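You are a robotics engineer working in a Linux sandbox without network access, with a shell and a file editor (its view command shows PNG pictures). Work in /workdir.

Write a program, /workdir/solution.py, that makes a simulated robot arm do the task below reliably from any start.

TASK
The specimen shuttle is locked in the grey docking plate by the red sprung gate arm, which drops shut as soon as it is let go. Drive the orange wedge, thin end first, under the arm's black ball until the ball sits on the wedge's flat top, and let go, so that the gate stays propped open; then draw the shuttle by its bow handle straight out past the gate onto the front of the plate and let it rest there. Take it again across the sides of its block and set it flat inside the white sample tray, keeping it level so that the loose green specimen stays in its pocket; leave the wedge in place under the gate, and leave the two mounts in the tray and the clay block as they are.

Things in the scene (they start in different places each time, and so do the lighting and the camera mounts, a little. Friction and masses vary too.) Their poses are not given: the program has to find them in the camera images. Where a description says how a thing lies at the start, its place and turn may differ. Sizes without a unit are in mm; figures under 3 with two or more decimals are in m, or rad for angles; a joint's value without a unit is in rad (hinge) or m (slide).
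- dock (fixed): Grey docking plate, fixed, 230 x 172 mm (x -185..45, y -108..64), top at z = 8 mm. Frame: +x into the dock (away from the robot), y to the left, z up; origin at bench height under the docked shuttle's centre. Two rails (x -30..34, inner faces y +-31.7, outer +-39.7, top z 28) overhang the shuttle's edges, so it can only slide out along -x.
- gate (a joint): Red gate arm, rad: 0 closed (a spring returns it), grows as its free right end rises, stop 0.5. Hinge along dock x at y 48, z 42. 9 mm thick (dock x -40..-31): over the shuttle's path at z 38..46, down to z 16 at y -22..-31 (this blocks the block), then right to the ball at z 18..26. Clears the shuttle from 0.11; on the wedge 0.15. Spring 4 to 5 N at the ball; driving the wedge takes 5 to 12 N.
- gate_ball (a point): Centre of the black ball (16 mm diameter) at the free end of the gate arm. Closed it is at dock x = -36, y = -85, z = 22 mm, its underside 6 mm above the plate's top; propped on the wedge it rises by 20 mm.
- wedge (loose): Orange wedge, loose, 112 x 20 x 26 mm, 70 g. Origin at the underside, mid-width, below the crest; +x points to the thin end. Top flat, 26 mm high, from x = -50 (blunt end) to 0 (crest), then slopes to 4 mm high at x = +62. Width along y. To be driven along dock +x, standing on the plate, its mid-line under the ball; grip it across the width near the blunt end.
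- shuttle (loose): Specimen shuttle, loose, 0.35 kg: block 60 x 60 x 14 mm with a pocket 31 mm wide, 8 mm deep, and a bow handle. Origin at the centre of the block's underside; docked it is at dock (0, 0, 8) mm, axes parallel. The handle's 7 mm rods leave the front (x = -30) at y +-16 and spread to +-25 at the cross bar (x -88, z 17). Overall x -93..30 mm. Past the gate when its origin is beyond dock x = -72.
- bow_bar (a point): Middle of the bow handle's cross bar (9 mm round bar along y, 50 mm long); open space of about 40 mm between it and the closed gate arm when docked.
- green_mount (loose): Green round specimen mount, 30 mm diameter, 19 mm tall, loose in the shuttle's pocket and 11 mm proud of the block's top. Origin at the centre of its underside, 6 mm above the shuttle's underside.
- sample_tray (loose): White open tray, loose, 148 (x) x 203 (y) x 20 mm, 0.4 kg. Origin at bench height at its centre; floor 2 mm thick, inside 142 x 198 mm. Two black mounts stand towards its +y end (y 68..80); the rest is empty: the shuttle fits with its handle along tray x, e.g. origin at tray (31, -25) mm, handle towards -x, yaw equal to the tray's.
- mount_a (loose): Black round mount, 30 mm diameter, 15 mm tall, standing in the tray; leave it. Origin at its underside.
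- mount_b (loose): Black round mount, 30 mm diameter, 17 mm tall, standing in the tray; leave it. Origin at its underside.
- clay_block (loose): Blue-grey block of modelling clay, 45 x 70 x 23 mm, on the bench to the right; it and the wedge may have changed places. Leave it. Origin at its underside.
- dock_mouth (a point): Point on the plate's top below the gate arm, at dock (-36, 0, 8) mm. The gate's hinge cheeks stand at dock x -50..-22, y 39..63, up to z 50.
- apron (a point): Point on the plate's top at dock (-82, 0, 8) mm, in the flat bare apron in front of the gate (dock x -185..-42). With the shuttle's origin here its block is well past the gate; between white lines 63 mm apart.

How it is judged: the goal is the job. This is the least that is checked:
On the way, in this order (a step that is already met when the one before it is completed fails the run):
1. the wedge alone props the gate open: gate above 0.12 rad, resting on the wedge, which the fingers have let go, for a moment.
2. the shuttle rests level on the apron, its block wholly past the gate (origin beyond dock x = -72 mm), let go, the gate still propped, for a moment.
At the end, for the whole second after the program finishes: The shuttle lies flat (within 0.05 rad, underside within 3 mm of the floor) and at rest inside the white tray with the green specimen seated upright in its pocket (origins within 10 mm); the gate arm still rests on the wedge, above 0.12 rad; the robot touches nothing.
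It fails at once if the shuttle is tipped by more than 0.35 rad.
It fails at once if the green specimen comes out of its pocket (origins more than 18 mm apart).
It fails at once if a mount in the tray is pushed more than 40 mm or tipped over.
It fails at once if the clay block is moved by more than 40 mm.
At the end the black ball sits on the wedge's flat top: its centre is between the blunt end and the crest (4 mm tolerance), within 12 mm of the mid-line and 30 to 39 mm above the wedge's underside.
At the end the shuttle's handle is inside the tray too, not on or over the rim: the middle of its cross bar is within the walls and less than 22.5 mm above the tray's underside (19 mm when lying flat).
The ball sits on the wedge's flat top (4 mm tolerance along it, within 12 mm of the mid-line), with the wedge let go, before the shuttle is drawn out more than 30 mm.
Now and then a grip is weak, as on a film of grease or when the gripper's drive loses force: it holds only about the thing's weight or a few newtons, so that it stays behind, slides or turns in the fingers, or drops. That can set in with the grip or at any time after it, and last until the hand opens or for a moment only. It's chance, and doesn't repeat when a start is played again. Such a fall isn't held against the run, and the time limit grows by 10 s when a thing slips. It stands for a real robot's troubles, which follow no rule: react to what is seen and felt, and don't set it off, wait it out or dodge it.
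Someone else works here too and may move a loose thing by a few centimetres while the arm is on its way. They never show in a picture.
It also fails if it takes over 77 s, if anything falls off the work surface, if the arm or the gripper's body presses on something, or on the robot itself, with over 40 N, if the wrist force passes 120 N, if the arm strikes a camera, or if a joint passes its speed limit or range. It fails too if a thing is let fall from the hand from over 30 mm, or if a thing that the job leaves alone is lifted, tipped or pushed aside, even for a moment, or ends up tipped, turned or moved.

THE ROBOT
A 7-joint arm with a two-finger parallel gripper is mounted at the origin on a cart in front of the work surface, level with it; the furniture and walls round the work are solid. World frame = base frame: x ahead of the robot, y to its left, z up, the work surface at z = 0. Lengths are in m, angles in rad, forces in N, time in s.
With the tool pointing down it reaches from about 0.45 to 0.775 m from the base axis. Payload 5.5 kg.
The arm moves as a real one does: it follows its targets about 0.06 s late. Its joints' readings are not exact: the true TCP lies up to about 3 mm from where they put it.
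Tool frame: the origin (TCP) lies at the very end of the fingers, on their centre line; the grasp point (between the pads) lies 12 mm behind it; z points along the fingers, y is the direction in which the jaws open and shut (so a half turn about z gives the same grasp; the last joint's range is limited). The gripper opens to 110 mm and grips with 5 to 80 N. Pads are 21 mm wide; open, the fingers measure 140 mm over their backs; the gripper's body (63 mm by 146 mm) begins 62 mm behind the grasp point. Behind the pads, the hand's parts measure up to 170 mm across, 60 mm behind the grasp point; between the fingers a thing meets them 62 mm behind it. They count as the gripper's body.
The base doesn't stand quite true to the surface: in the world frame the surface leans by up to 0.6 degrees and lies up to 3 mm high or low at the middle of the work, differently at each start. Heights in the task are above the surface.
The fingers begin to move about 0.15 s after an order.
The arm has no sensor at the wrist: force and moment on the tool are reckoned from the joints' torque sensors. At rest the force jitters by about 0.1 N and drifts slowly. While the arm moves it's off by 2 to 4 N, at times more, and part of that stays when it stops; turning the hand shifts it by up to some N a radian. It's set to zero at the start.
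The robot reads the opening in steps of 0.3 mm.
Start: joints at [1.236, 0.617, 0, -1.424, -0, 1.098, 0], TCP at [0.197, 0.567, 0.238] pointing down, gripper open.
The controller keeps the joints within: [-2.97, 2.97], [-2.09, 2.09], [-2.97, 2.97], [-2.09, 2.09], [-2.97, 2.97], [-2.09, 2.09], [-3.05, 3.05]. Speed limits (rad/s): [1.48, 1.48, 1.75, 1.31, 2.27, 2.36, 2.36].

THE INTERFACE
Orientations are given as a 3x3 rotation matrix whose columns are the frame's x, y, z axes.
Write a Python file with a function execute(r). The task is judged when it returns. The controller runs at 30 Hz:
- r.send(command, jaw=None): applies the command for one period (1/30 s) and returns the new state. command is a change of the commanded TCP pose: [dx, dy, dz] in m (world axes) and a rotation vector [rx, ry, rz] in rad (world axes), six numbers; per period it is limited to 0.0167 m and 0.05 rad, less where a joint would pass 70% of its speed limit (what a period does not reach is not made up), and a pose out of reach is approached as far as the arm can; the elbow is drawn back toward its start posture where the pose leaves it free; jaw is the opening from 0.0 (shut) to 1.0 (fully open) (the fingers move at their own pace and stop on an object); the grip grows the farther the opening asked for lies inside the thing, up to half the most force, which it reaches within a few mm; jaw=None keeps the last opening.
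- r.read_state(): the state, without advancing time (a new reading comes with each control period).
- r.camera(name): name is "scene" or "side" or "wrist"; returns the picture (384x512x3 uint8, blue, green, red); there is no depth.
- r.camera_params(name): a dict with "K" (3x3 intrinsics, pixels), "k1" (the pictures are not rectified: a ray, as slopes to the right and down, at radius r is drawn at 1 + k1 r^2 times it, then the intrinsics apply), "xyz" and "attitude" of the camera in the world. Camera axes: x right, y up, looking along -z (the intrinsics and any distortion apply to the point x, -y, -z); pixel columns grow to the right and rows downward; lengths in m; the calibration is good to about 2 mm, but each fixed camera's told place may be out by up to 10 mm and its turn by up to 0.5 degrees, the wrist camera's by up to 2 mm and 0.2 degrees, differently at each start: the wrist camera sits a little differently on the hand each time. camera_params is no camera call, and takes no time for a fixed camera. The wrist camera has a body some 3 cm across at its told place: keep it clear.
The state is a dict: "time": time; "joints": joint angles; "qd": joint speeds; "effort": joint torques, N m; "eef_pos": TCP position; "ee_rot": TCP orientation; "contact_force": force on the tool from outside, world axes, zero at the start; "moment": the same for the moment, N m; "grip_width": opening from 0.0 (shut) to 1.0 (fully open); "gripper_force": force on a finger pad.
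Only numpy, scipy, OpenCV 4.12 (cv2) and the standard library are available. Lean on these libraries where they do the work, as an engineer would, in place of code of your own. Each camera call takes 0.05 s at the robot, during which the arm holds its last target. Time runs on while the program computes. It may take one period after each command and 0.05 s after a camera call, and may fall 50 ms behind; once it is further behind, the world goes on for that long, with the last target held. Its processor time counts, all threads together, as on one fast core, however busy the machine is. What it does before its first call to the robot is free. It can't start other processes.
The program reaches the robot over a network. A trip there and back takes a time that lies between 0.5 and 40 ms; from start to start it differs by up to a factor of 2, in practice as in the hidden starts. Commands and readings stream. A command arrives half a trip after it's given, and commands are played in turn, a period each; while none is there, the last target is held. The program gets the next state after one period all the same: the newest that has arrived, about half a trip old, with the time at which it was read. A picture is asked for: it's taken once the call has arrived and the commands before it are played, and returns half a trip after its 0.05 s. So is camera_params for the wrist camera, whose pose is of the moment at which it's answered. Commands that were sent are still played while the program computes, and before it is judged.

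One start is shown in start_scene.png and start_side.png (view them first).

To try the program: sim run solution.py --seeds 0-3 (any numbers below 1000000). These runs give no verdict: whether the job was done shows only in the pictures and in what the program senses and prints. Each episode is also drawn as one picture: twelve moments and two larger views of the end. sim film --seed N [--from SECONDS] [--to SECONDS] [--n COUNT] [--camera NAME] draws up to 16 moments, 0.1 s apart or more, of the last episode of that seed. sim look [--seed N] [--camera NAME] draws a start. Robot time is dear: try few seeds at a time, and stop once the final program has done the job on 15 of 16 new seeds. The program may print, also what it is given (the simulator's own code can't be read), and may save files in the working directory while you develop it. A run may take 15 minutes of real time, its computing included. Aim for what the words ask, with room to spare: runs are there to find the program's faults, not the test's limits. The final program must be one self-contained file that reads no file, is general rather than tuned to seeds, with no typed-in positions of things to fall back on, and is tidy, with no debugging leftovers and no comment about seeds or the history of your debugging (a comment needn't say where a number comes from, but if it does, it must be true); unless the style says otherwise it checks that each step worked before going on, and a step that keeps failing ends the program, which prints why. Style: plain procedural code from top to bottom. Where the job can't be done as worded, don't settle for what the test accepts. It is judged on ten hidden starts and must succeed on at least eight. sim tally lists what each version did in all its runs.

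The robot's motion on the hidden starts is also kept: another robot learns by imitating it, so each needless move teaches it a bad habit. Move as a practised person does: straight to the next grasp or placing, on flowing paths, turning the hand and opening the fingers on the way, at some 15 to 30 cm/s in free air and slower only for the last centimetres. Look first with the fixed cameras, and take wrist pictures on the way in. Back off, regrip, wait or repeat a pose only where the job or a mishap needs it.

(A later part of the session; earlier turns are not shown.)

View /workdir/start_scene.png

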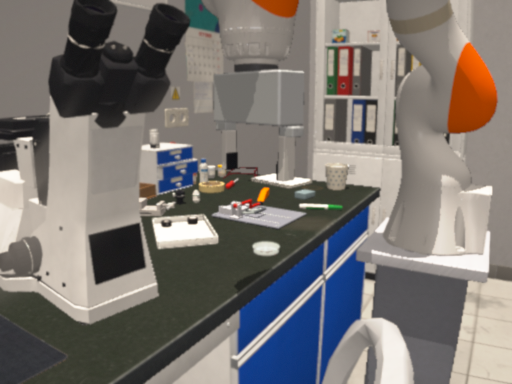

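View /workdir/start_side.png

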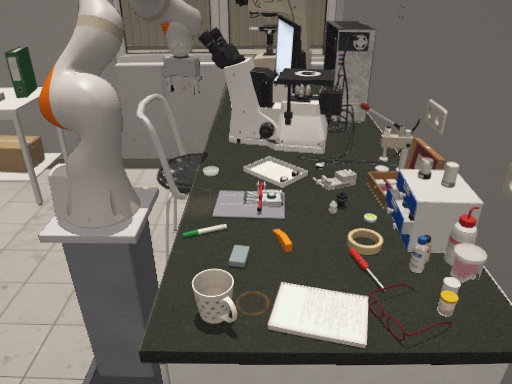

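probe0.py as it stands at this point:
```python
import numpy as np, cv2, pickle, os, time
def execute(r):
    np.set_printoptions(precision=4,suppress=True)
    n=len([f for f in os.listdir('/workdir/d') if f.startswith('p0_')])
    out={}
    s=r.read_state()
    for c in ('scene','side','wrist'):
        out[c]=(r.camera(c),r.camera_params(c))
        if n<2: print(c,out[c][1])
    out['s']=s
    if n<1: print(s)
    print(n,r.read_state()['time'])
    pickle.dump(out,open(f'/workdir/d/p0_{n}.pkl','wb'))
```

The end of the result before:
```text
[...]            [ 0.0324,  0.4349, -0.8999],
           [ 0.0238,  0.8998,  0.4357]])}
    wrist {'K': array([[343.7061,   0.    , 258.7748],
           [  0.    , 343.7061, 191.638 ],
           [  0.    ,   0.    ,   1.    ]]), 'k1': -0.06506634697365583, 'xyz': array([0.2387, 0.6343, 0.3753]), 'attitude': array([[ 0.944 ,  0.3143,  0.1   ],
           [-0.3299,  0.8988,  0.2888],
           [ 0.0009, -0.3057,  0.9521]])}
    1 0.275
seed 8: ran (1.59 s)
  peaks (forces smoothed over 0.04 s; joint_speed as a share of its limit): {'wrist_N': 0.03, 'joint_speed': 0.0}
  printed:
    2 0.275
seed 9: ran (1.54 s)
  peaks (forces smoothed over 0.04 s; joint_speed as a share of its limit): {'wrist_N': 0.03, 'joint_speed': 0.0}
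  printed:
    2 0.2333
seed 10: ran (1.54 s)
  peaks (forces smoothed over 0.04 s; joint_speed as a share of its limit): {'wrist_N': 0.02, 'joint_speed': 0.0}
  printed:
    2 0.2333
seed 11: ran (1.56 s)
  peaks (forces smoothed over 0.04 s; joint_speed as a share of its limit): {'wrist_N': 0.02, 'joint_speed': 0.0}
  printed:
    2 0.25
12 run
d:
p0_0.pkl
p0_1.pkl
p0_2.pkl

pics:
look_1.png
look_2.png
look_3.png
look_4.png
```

```bash
cd /workdir; rm d/*; cat > probe0.py <<'E'
import numpy as np, pickle
def execute(r):
    out={}
    for c in ('scene','side'):
        out[c]=(r.camera(c),r.camera_params(c))
    tag='%05d'%int(abs(out['side'][1]['xyz'][0])*1e7%1e5)
    print(tag)
    pickle.dump(out,open(f'/workdir/d/p0_{tag}.pkl','wb'))
E
sim run probe0.py --seeds 0-15 > log0; python3 - <<'E'
import re,os,pickle,cv2,numpy as np
t=open('/workdir/log0').read()
m=re.findall(r'seed (\d+):.*?printed:\s+(\d+)',t,re.S)
for s,tag in m: os.rename(f'/workdir/d/p0_{tag}.pkl',f'/workdir/d/start_{s}.pkl')
def top(img,p,res=0.002):
    xs=np.arange(0.3,0.95,res); ys=np.arange(0.45,-0.45,-res)
    X,Y=np.meshgrid(xs,ys); P=np.stack([X,Y,0*X+0.008],-1)
    c=(P-p['xyz'])@p['attitude']; u=c[...,0]/-c[...,2]; v=-c[...,1]/-c[...,2]
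    f=1+p['k1']*(u*u+v*v);K=p['K']
    return cv2.remap(img,(K[0,0]*u*f+K[0,2]).astype('f4'),(K[1,1]*v*f+K[1,2]).astype('f4'),cv2.INTER_CUBIC)
T=[top(*pickle.load(open(f'/workdir/d/start_{s}.pkl','rb'))['side']) for s in range(16)]
cv2.imwrite('/workdir/a.png',np.vstack([np.hstack(T[:4]),np.hstack(T[4:8])]))
cv2.imwrite('/workdir/b.png',np.vstack([np.hstack(T[8:12]),np.hstack(T[12:16])]))
E
```

View /workdir/a.png

View /workdir/b.png

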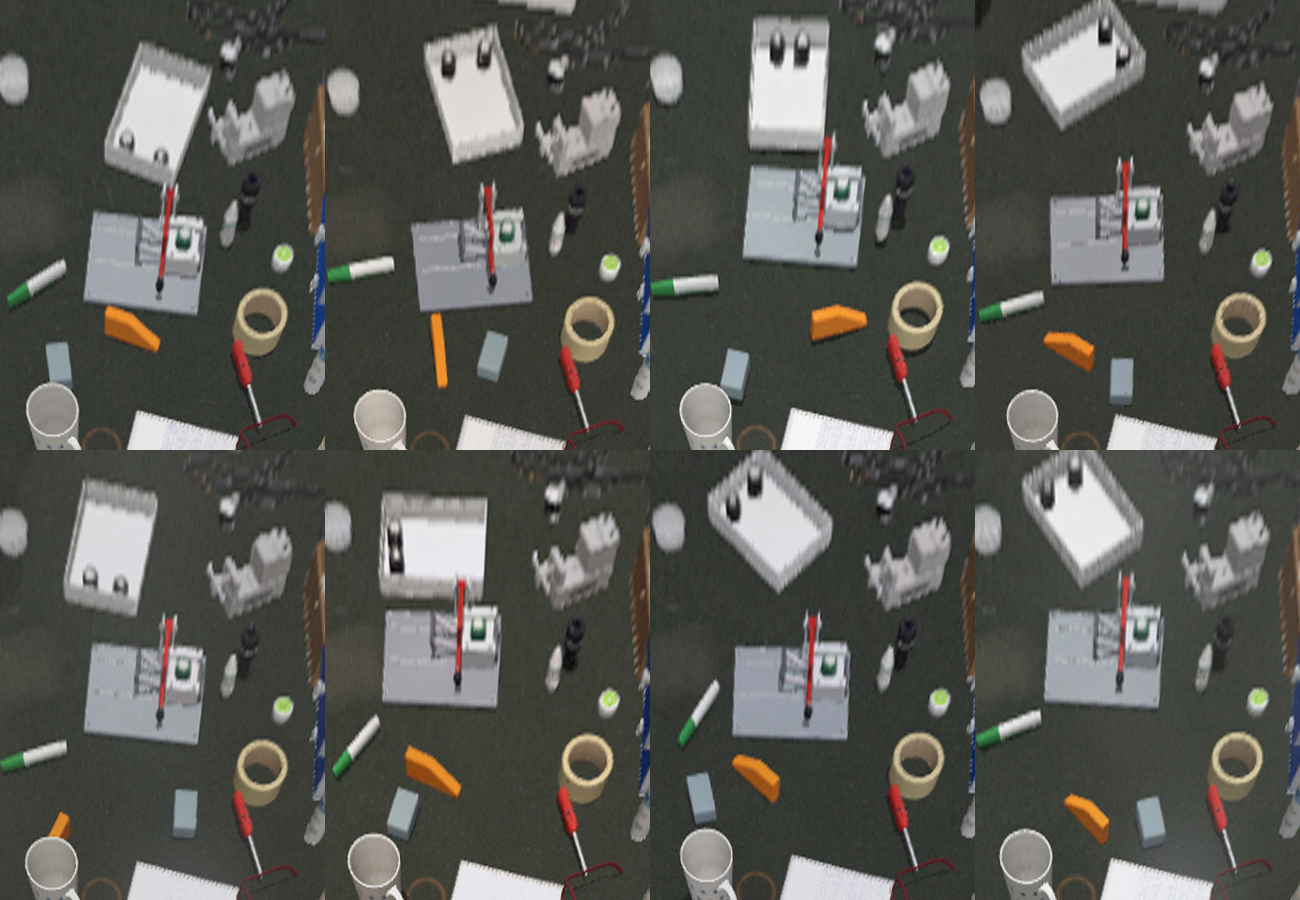

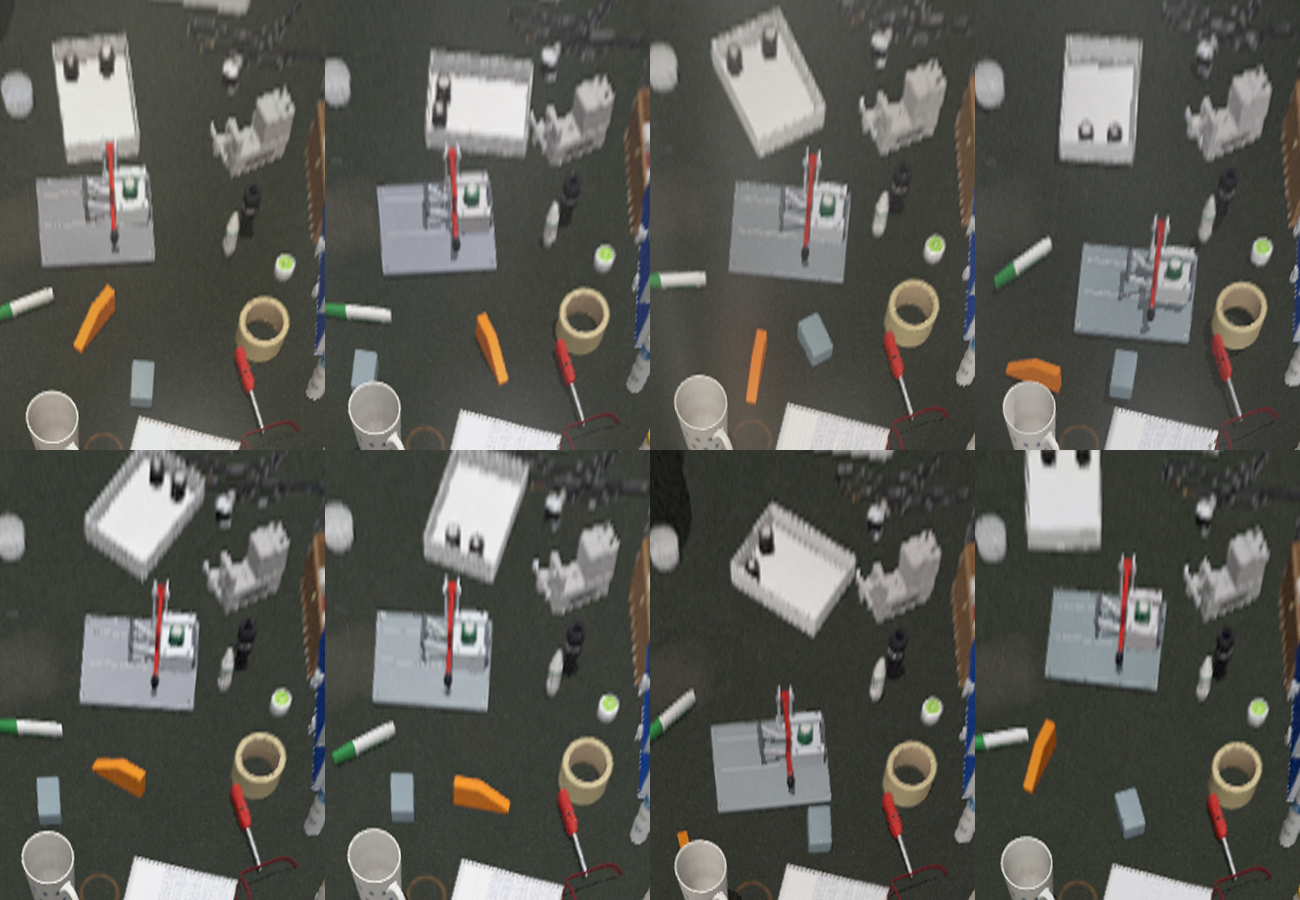

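```bash
cd /workdir; python3 - <<'E'
import pickle,cv2,numpy as np
T=[]
for s in (4,14,11,8):
    d=pickle.load(open(f'd/start_{s}.pkl','rb'))
    a=cv2.resize(d['scene'][0][150:270,120:380],None,fx=3,fy=3,interpolation=cv2.INTER_CUBIC)
    b=cv2.resize(d['side'][0][140:320,170:380],None,fx=2,fy=2,interpolation=cv2.INTER_CUBIC)
    T.append(np.hstack([a,b]))
cv2.imwrite('a.png',np.vstack(T))
E
```

View /workdir/a.png

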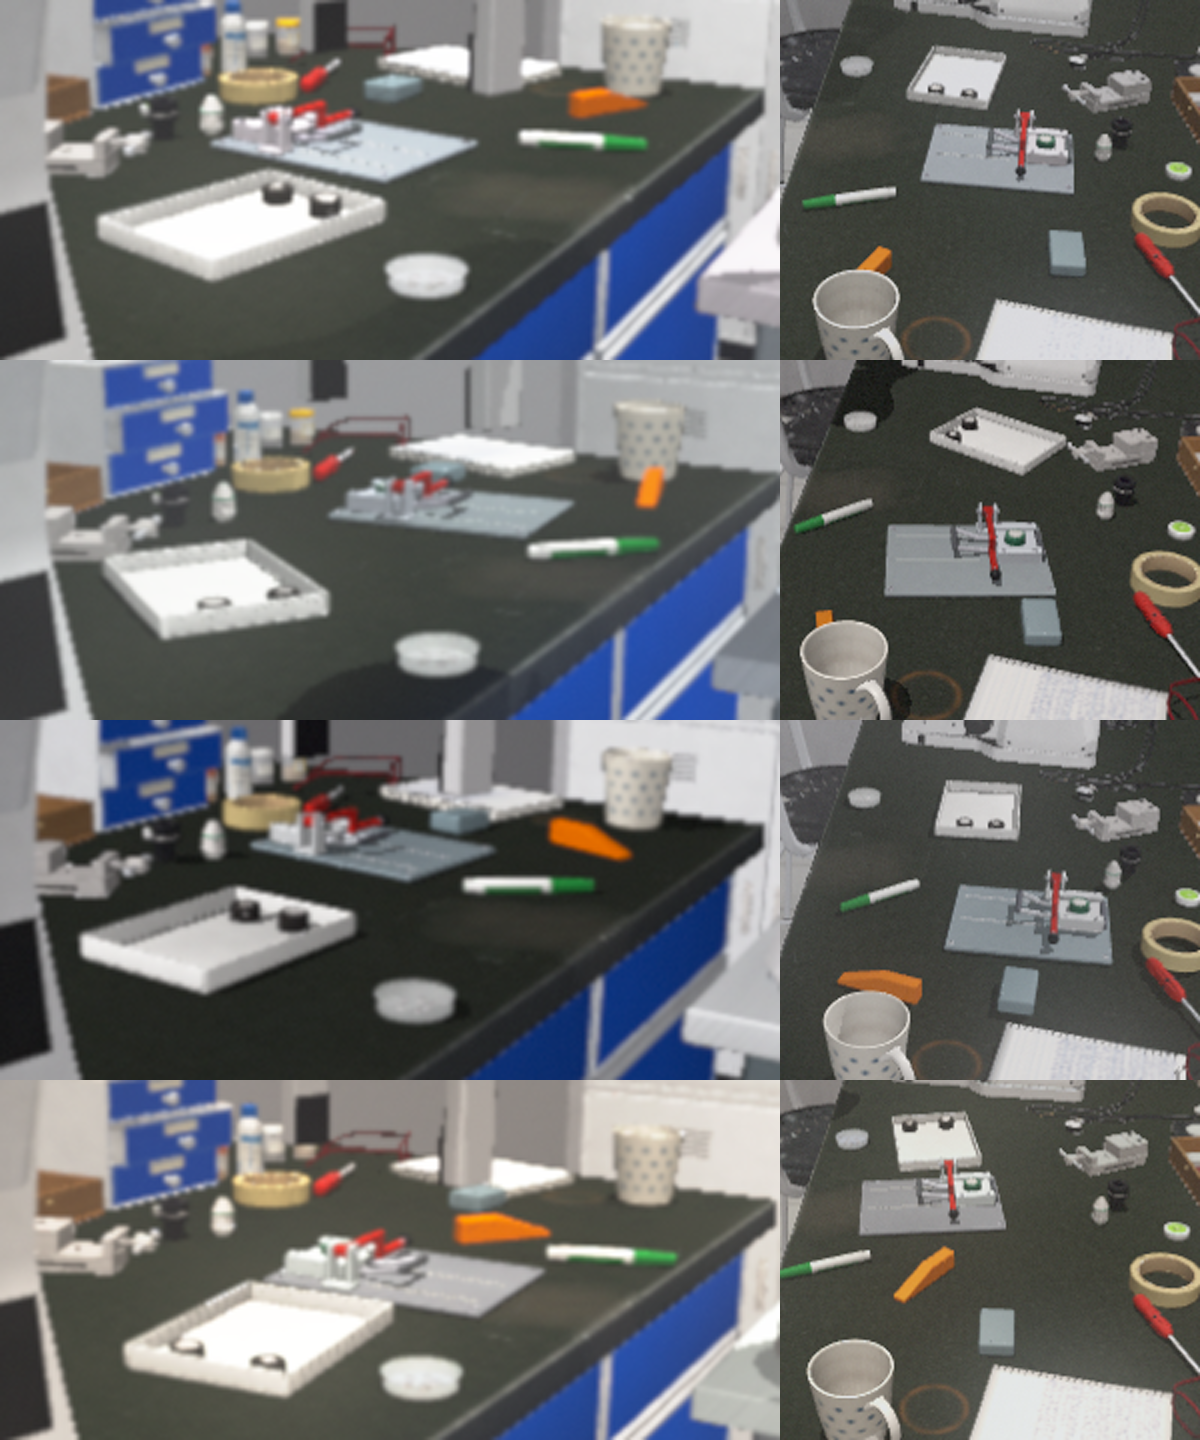

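```bash
cd /workdir; cat > probe1.py <<'E'
import numpy as np, pickle
from scipy.spatial.transform import Rotation as Rot
def att(p): return Rot.from_euler('ZY',[p[3],p[4]])*Rot.from_euler('y',np.pi)
def execute(r):
    s=r.read_state(); log=[]; pics=[]
    tag='%05d'%int(abs(r.camera_params('side')['xyz'][0])*1e7%1e5); print(tag)
    R=s['ee_rot']; cmd=np.r_[s['eef_pos'],np.arctan2(-R[1,0],-R[0,0]),0]
    def tick(d,jaw=None):
        nonlocal cmd,s
        s=r.send(np.r_[d[:3],(att(cmd+d)*att(cmd).inv()).as_rotvec()],jaw); cmd=cmd+d; log.append((cmd,s))
    def pic():
        s0=r.read_state(); im=r.camera('wrist'); s1=r.read_state(); p=r.camera_params('wrist'); s2=r.read_state()
        pics.append(dict(im=im,p=p,s0=s0,s1=s1,s2=s2,cmd=cmd,i=len(log)))
    def go(g,T,jaw=None,at=()):
        d=np.array(g)-cmd; n=int(T*30); w=np.convolve(np.ones(n-14),np.hanning(17)[1:-1]); w/=w.sum()
        for i,x in enumerate(w):
            if n-i in at: pic()
            tick(d*x,jaw)
    def wait(n):
        for _ in range(n): tick(np.zeros(5))
    go([0.42,0.3,0.2,0.5,0],1.8)
    go([0.53,0.27,0.12,0.2,0],1.1); wait(8); pic()
    go([0.52,0.0,0.16,0,0],1.7,at=(20,8,4)); pic(); wait(8); pic()
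    go([0.46,-0.06,0.08,0,0],1.1,0.3); wait(8); pic()
    go([0.47,0.0,0.08,1.57,0],2); wait(8); pic()
    go([0.47,-0.2,0.09,1.0,0],1.5,0.5); wait(8); pic()
    go([0.42,-0.3,0.2,-1.0,0],2.5); wait(8); pic()
    pickle.dump(dict(log=log,pics=pics),open(f'/workdir/d/p1.pkl','wb'))
E
sim run probe1.py --seeds 8; python3 - <<'E'
import pickle,cv2,numpy as np
np.set_printoptions(precision=4,suppress=True,linewidth=170)
d=pickle.load(open('d/start_0.pkl','rb'))
def ray(p,uv):
    x=cv2.undistortPoints(np.array([[uv]],float),p['K'],np.array([p['k1'],0,0,0]))[0,0]
    return p['xyz'],p['attitude']@np.array([x[0],-x[1],-1])
def tri(a,b):
    o1,d1=ray(d['scene'][1],a);o2,d2=ray(d['side'][1],b)
    t=np.linalg.lstsq(np.c_[d1,-d2],o2-o1,rcond=None)[0]; return o1+t[0]*d1,o2+t[1]*d2
print('eyepiece',tri((168,18),(206,38)),'mug',tri((336,165),(214,282)),'base',tri((156,290),(230,139)))
D=pickle.load(open('d/p1.pkl','rb'))
for p in D['pics']:
    print([round(p[k]['time'],3) for k in('s0','s1','s2')],p['cmd'],p['s2']['eef_pos'],p['s2']['ee_rot'].T@(p['p']['xyz']-p['s2']['eef_pos']),p['s2']['contact_force'])
print(p['s2']['ee_rot'].T@p['p']['attitude'])
for c,s in D['log'][::12]: print(round(s['time'],3),c,s['eef_pos']-c[:3],s['joints'],s['contact_force'].round(1),round(s['grip_width'],2))
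P=[D['pics'][i]['im'] for i in (0,5,6,7,8,9)]
cv2.imwrite('a.png',np.vstack([np.hstack(P[:3]),np.hstack(P[3:])]))
E
```

View /workdir/a.png

```text
seed 8: ran (15.82 s)
  peaks (forces smoothed over 0.04 s; joint_speed as a share of its limit): {'wrist_N': 6.24, 'joint_speed': 0.35}; upsets: ['wedge was moved 16 mm at 6.5 s']
  printed:
    12115
seed 8 drawn, picture: /workdir/pics/film_29_8.png
1 run
eyepiece (array([0.31  , 0.5447, 0.4614]), array([0.3073, 0.546 , 0.4783])) mug (array([ 0.3512, -0.4561,  0.0636]), array([ 0.4063, -0.441 ,  0.0721])) base (array([0.3502, 0.5735, 0.0194]), array([0.3793, 0.5842, 0.0438]))
[3.15, 3.233, 3.275] [0.53 0.27 0.12 0.2  0.  ] [0.53 0.27 0.12] [-0.0777 -0.017  -0.1377] [-1.8471  6.712  -0.8541]
[4.308, 4.392, 4.425] [0.5235 0.0949 0.1459 0.0703 0.    ] [0.5237 0.0949 0.146 ] [-0.0777 -0.017  -0.1377] [-1.7501  4.1595  0.8403]
[4.825, 4.917, 4.95] [0.5205 0.0127 0.1581 0.0094 0.    ] [0.5205 0.0124 0.1582] [-0.0777 -0.017  -0.1377] [-1.7905  6.6569  1.7312]
[5.083, 5.167, 5.208] [0.5201 0.0016 0.1598 0.0012 0.    ] [0.5201 0.0014 0.1598] [-0.0777 -0.0169 -0.1377] [-1.0624  8.3259  0.4344]
[5.342, 5.425, 5.458] [ 0.52  0.    0.16 -0.    0.  ] [ 0.52 -0.    0.16] [-0.0777 -0.017  -0.1377] [-1.4489  8.2664  0.686 ]
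[5.725, 5.817, 5.85] [ 0.52  0.    0.16 -0.    0.  ] [ 0.52 -0.    0.16] [-0.0777 -0.017  -0.1377] [-1.3877  8.282   0.2341]
[7.217, 7.3, 7.333] [ 0.46 -0.06  0.08  0.    0.  ] [ 0.46 -0.06  0.08] [-0.0777 -0.017  -0.1377] [-0.1858  9.3045 -1.5472]
[9.6, 9.692, 9.725] [ 0.47 -0.    0.08  1.57  0.  ] [0.47 0.   0.08] [-0.0777 -0.017  -0.1377] [ 1.4448  1.2938 -0.6195]
[11.492, 11.575, 11.617] [ 0.47 -0.2   0.09  1.    0.  ] [ 0.47 -0.2   0.09] [-0.0777 -0.017  -0.1377] [-0.5975  4.664  -2.5493]
[14.383, 14.467, 14.5] [ 0.42 -0.3   0.2  -1.    0.  ] [ 0.42 -0.3   0.2 ] [-0.0777 -0.017  -0.1377] [ 2.9188 14.3114 -1.3553]
[[ 0.0014 -0.9516 -0.3072]
 [-1.     -0.0016  0.0004]
 [-0.0009  0.3072 -0.9517]]
0.017 [0.1972 0.5667 0.2375 1.2359 0.    ] [-0.  0.  0.] [ 1.236   0.6173 -0.     -1.4244 -0.      1.0983 -0.    ] [ 0.  0. -0.] 1.0
0.417 [0.2306 0.5267 0.2319 1.1255 0.    ] [-0.0141  0.0168  0.0023] [ 1.204   0.5891 -0.0182 -1.481   0.0117  1.0698  0.0115] [ 0.2  3.8 -1.9] 1.0
0.817 [0.2974 0.4467 0.2206 0.9048 0.    ] [-0.0149  0.0179  0.0025] [ 1.0833  0.5195 -0.0801 -1.6295  0.0473  0.993   0.0338] [-2.6  2.5 -1.9] 1.0
1.217 [0.3643 0.3667 0.2094 0.684  0.    ] [-0.0149  0.0179  0.0025] [ 0.9394  0.4894 -0.1392 -1.7158  0.0807  0.9403  0.0354] [-1.   4.1 -0.2] 1.0
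1.617 [0.4176 0.3028 0.2004 0.5078 0.    ] [-0.0064  0.0076  0.0011] [ 0.7882  0.499  -0.1849 -1.7374  0.1109  0.9138  0.0286] [0.3 4.6 0.8] 1.0
2.017 [0.4268 0.2981 0.195  0.4814 0.    ] [-0.0051  0.0014  0.0037] [ 0.7474  0.506  -0.1702 -1.7332  0.1041  0.9095  0.0391] [-3.5  7.2  2.1] 1.0
2.417 [0.4895 0.2811 0.1495 0.3105 0.    ] [-0.0155  0.0043  0.0113] [ 0.6677  0.6313 -0.1744 -1.6415  0.1331  0.8788  0.0885] [-0.9  7.4 -1.1] 1.0
2.817 [0.5298 0.27   0.1201 0.2004 0.    ] [-0.002   0.0004  0.0014] [ 0.591   0.765  -0.1744 -1.5206  0.1573  0.8684  0.1566] [ 0.1  6.8 -1.1] 1.0
3.342 [0.53   0.2698 0.12   0.1998 0.    ] [ 0.      0.0002 -0.    ] [ 0.572   0.7686 -0.1501 -1.5149  0.1363  0.8668  0.1753] [-1.8  7.  -0.9] 1.0
3.742 [0.5281 0.2189 0.1276 0.1622 0.    ] [ 0.0007  0.0191 -0.0028] [ 0.5184  0.7336 -0.1383 -1.5658  0.1228  0.8492  0.1576] [-0.5  9.  -1.3] 1.0
4.142 [0.5249 0.1314 0.1405 0.0973 0.    ] [ 0.0008  0.0195 -0.0029] [ 0.3827  0.6546 -0.1417 -1.6724  0.1174  0.8213  0.0782] [-2.   8.1 -1.2] 1.0
4.658 [0.5216 0.0438 0.1535 0.0325 0.    ] [ 0.0007  0.0197 -0.0029] [ 0.2322  0.5974 -0.1484 -1.7336  0.1142  0.8175 -0.0161] [-1.4  8.6  0.4] 1.0
5.308 [0.52 0.   0.16 0.   0.  ] [ 0.      0.0011 -0.0002] [ 0.1142  0.571  -0.1481 -1.7488  0.1087  0.8282 -0.0851] [-0.7  8.9 -0. ] 1.0
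5.95 [ 0.5197 -0.0003  0.1596 -0.      0.    ] [0.0003 0.0003 0.0004] [ 0.098   0.5696 -0.1294 -1.7489  0.0947  0.8276 -0.0753] [-1.2  8.3  0.7] 1.0
6.35 [ 0.4947 -0.0253  0.1263 -0.      0.    ] [0.0085 0.0084 0.0112] [ 0.0525  0.5786 -0.1114 -1.8102  0.089   0.7556 -0.1058] [-1.4 10.7  0.4] 0.31
6.75 [ 0.4623 -0.0577  0.0831 -0.      0.    ] [0.0046 0.0047 0.0062] [-0.0407  0.619  -0.0905 -1.9224  0.0929  0.6029 -0.1909] [-1.5  7.8 -1.5] 0.3
7.15 [ 0.46 -0.06  0.08  0.    0.  ] [-0. -0. -0.] [-0.0655  0.6298 -0.0801 -1.9411  0.0875  0.5723 -0.2037] [-0.2  9.4 -1.4] 0.3
7.667 [ 0.4607 -0.0558  0.08    0.1097  0.    ] [-0.0004 -0.0024 -0.    ] [-0.0736  0.6294 -0.065  -1.9409  0.0711  0.5719 -0.2339] [-1.5  9.1  0.3] 0.3
8.067 [ 0.4633 -0.0404  0.08    0.512   0.    ] [-0.0006 -0.0035 -0.    ] [-0.1193  0.6298  0.03   -1.9384 -0.0312  0.5725 -0.4893] [-3.4  2.7  1. ] 0.3
8.467 [ 0.4659 -0.0248  0.08    0.9215  0.    ] [-0.0006 -0.0035 -0.    ] [-0.164   0.6355  0.1278 -1.934  -0.1364  0.5793 -0.7766] [-1.9  4.4  0.3] 0.3
8.867 [ 0.4685 -0.0091  0.08    1.3311  0.    ] [-0.0006 -0.0035 -0.    ] [-0.1998  0.6457  0.2152 -1.9278 -0.2299  0.5911 -1.0747] [ 0.6  3.6 -1. ] 0.3
9.267 [ 0.47   -0.      0.08    1.5691  0.    ] [-0.0001 -0.0004 -0.    ] [-0.2207  0.6556  0.2749 -1.9219 -0.2931  0.6026 -1.3134] [ 1.7  1.1 -1.3] 0.3
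9.792 [ 0.47   -0.0002  0.08    1.5695  0.    ] [-0.      0.0002 -0.    ] [-0.1978  0.6522  0.2472 -1.9217 -0.2638  0.5989 -1.3504] [ 1.5  1.  -0.3] 0.3
10.192 [ 0.47   -0.0452  0.0823  1.4413  0.    ] [ 0.      0.0169 -0.0008] [-0.2309  0.6465  0.2133 -1.919  -0.2251  0.5989 -1.362 ] [1.4 2.5 0.3] 0.5
10.592 [ 0.47   -0.1226  0.0861  1.2206  0.    ] [ 0.      0.0173 -0.0009] [-0.3425  0.6486  0.1537 -1.8866 -0.1576  0.6179 -1.3607] [0.7 2.5 0.6] 0.5
10.992 [ 0.47   -0.1924  0.0896  1.0217  0.    ] [ 0.      0.0116 -0.0006] [-0.4386  0.6695  0.0916 -1.8195 -0.0907  0.6563 -1.3495] [-0.6  3.5  1.1] 0.5
11.392 [ 0.47 -0.2   0.09  1.    0.  ] [-0. -0. -0.] [-0.4558  0.6776  0.0689 -1.7971 -0.0671  0.6689 -1.3494] [-0.6  4.9 -2.4] 0.5
11.917 [ 0.468  -0.204   0.0944  0.9205  0.    ] [ 0.0012  0.0025 -0.0028] [-0.4471  0.6738  0.0533 -1.7973 -0.0509  0.6715 -1.3353] [-0.9  3.8 -2.1] 0.5
12.317 [ 0.4585 -0.223   0.1152  0.541   0.    ] [ 0.0022  0.0044 -0.0048] [-0.4182  0.6367 -0.0334 -1.7972  0.0327  0.7075 -1.0987] [-1.7  4.4 -0.5] 0.5
12.717 [ 0.4487 -0.2426  0.1369  0.1475  0.    ] [ 0.0022  0.0044 -0.0048] [-0.391   0.6002 -0.1251 -1.7916  0.1046  0.7549 -0.806 ] [-0.6  7.5 -1.4] 0.5
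13.117 [ 0.4389 -0.2623  0.1585 -0.2459  0.    ] [ 0.0022  0.0044 -0.0048] [-0.3711  0.5696 -0.2072 -1.7801  0.1552  0.8062 -0.496 ] [-1.8 10.5 -1.5] 0.5
13.517 [ 0.429  -0.282   0.1802 -0.6393  0.    ] [ 0.0022  0.0044 -0.0048] [-0.3592  0.5438 -0.2791 -1.7627  0.1893  0.8597 -0.1725] [-0.9  9.9  0.4] 0.5
13.917 [ 0.4206 -0.2988  0.1987 -0.9757  0.    ] [ 0.0012  0.0024 -0.0027] [-0.3571  0.5228 -0.336  -1.7407  0.2092  0.9117  0.1465] [ 2.7 13.8 -0.8] 0.5
14.317 [ 0.42 -0.3   0.2  -1.    0.  ] [-0. -0.  0.] [-0.3842  0.5146 -0.3102 -1.7358  0.1894  0.9191  0.2281] [ 2.7 14.2 -1.4] 0.5
```

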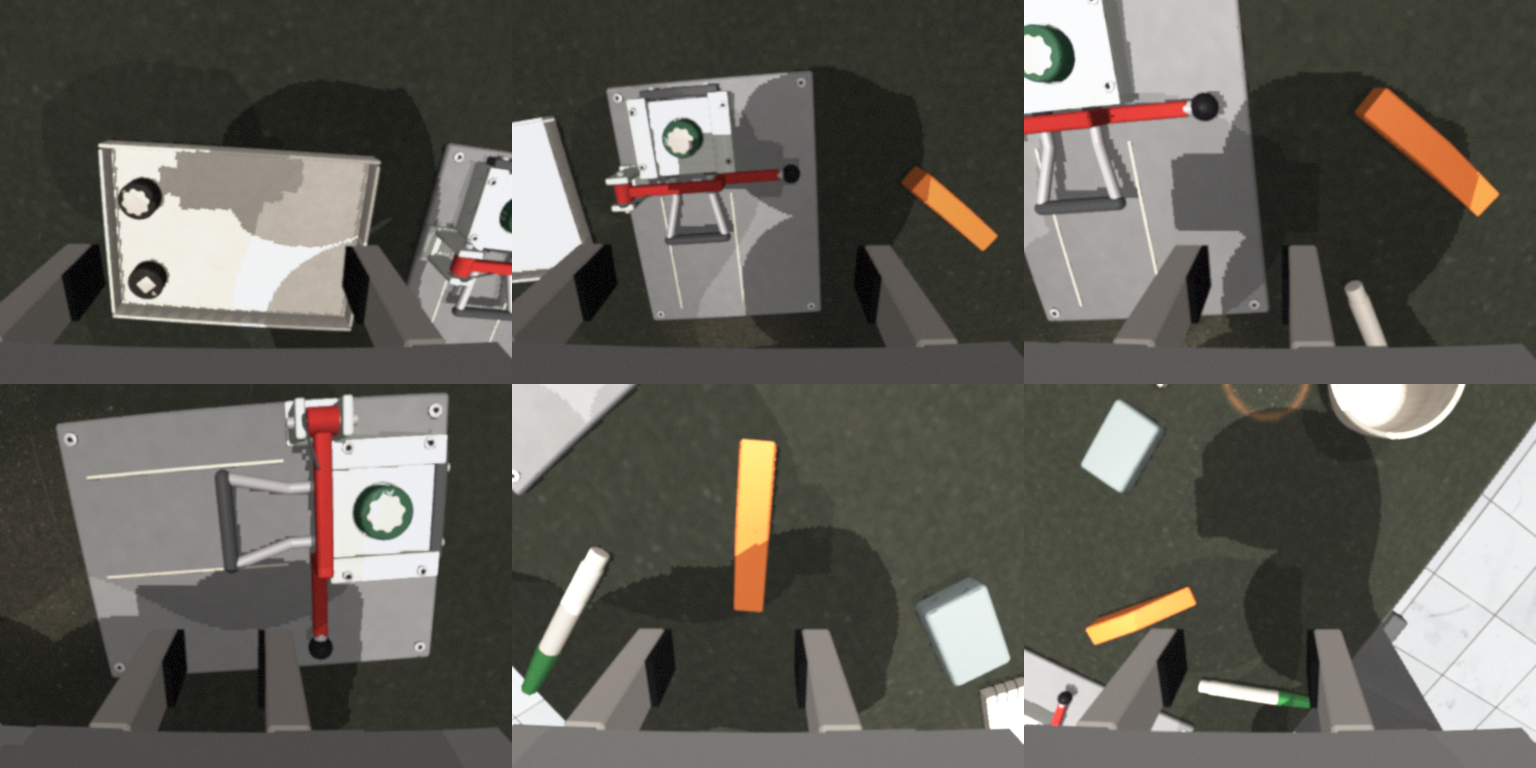

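```bash
cd /workdir; sim film --seed 8 --from 0 --to 2.4 --n 9 --camera scene; python3 - <<'E'
import pickle,cv2,numpy as np
d=pickle.load(open('d/start_0.pkl','rb'))
a=cv2.resize(d['scene'][0][0:340,0:340],None,fx=2.5,fy=2.5,interpolation=cv2.INTER_CUBIC)
b=cv2.resize(d['side'][0][0:170,150:320],None,fx=5,fy=5,interpolation=cv2.INTER_CUBIC)
cv2.imwrite('a.png',np.hstack([a,b]))
E
```

View /workdir/a.png

View /workdir/pics/film_29_8.png

```text
picture: /workdir/pics/part_0_8.png
```

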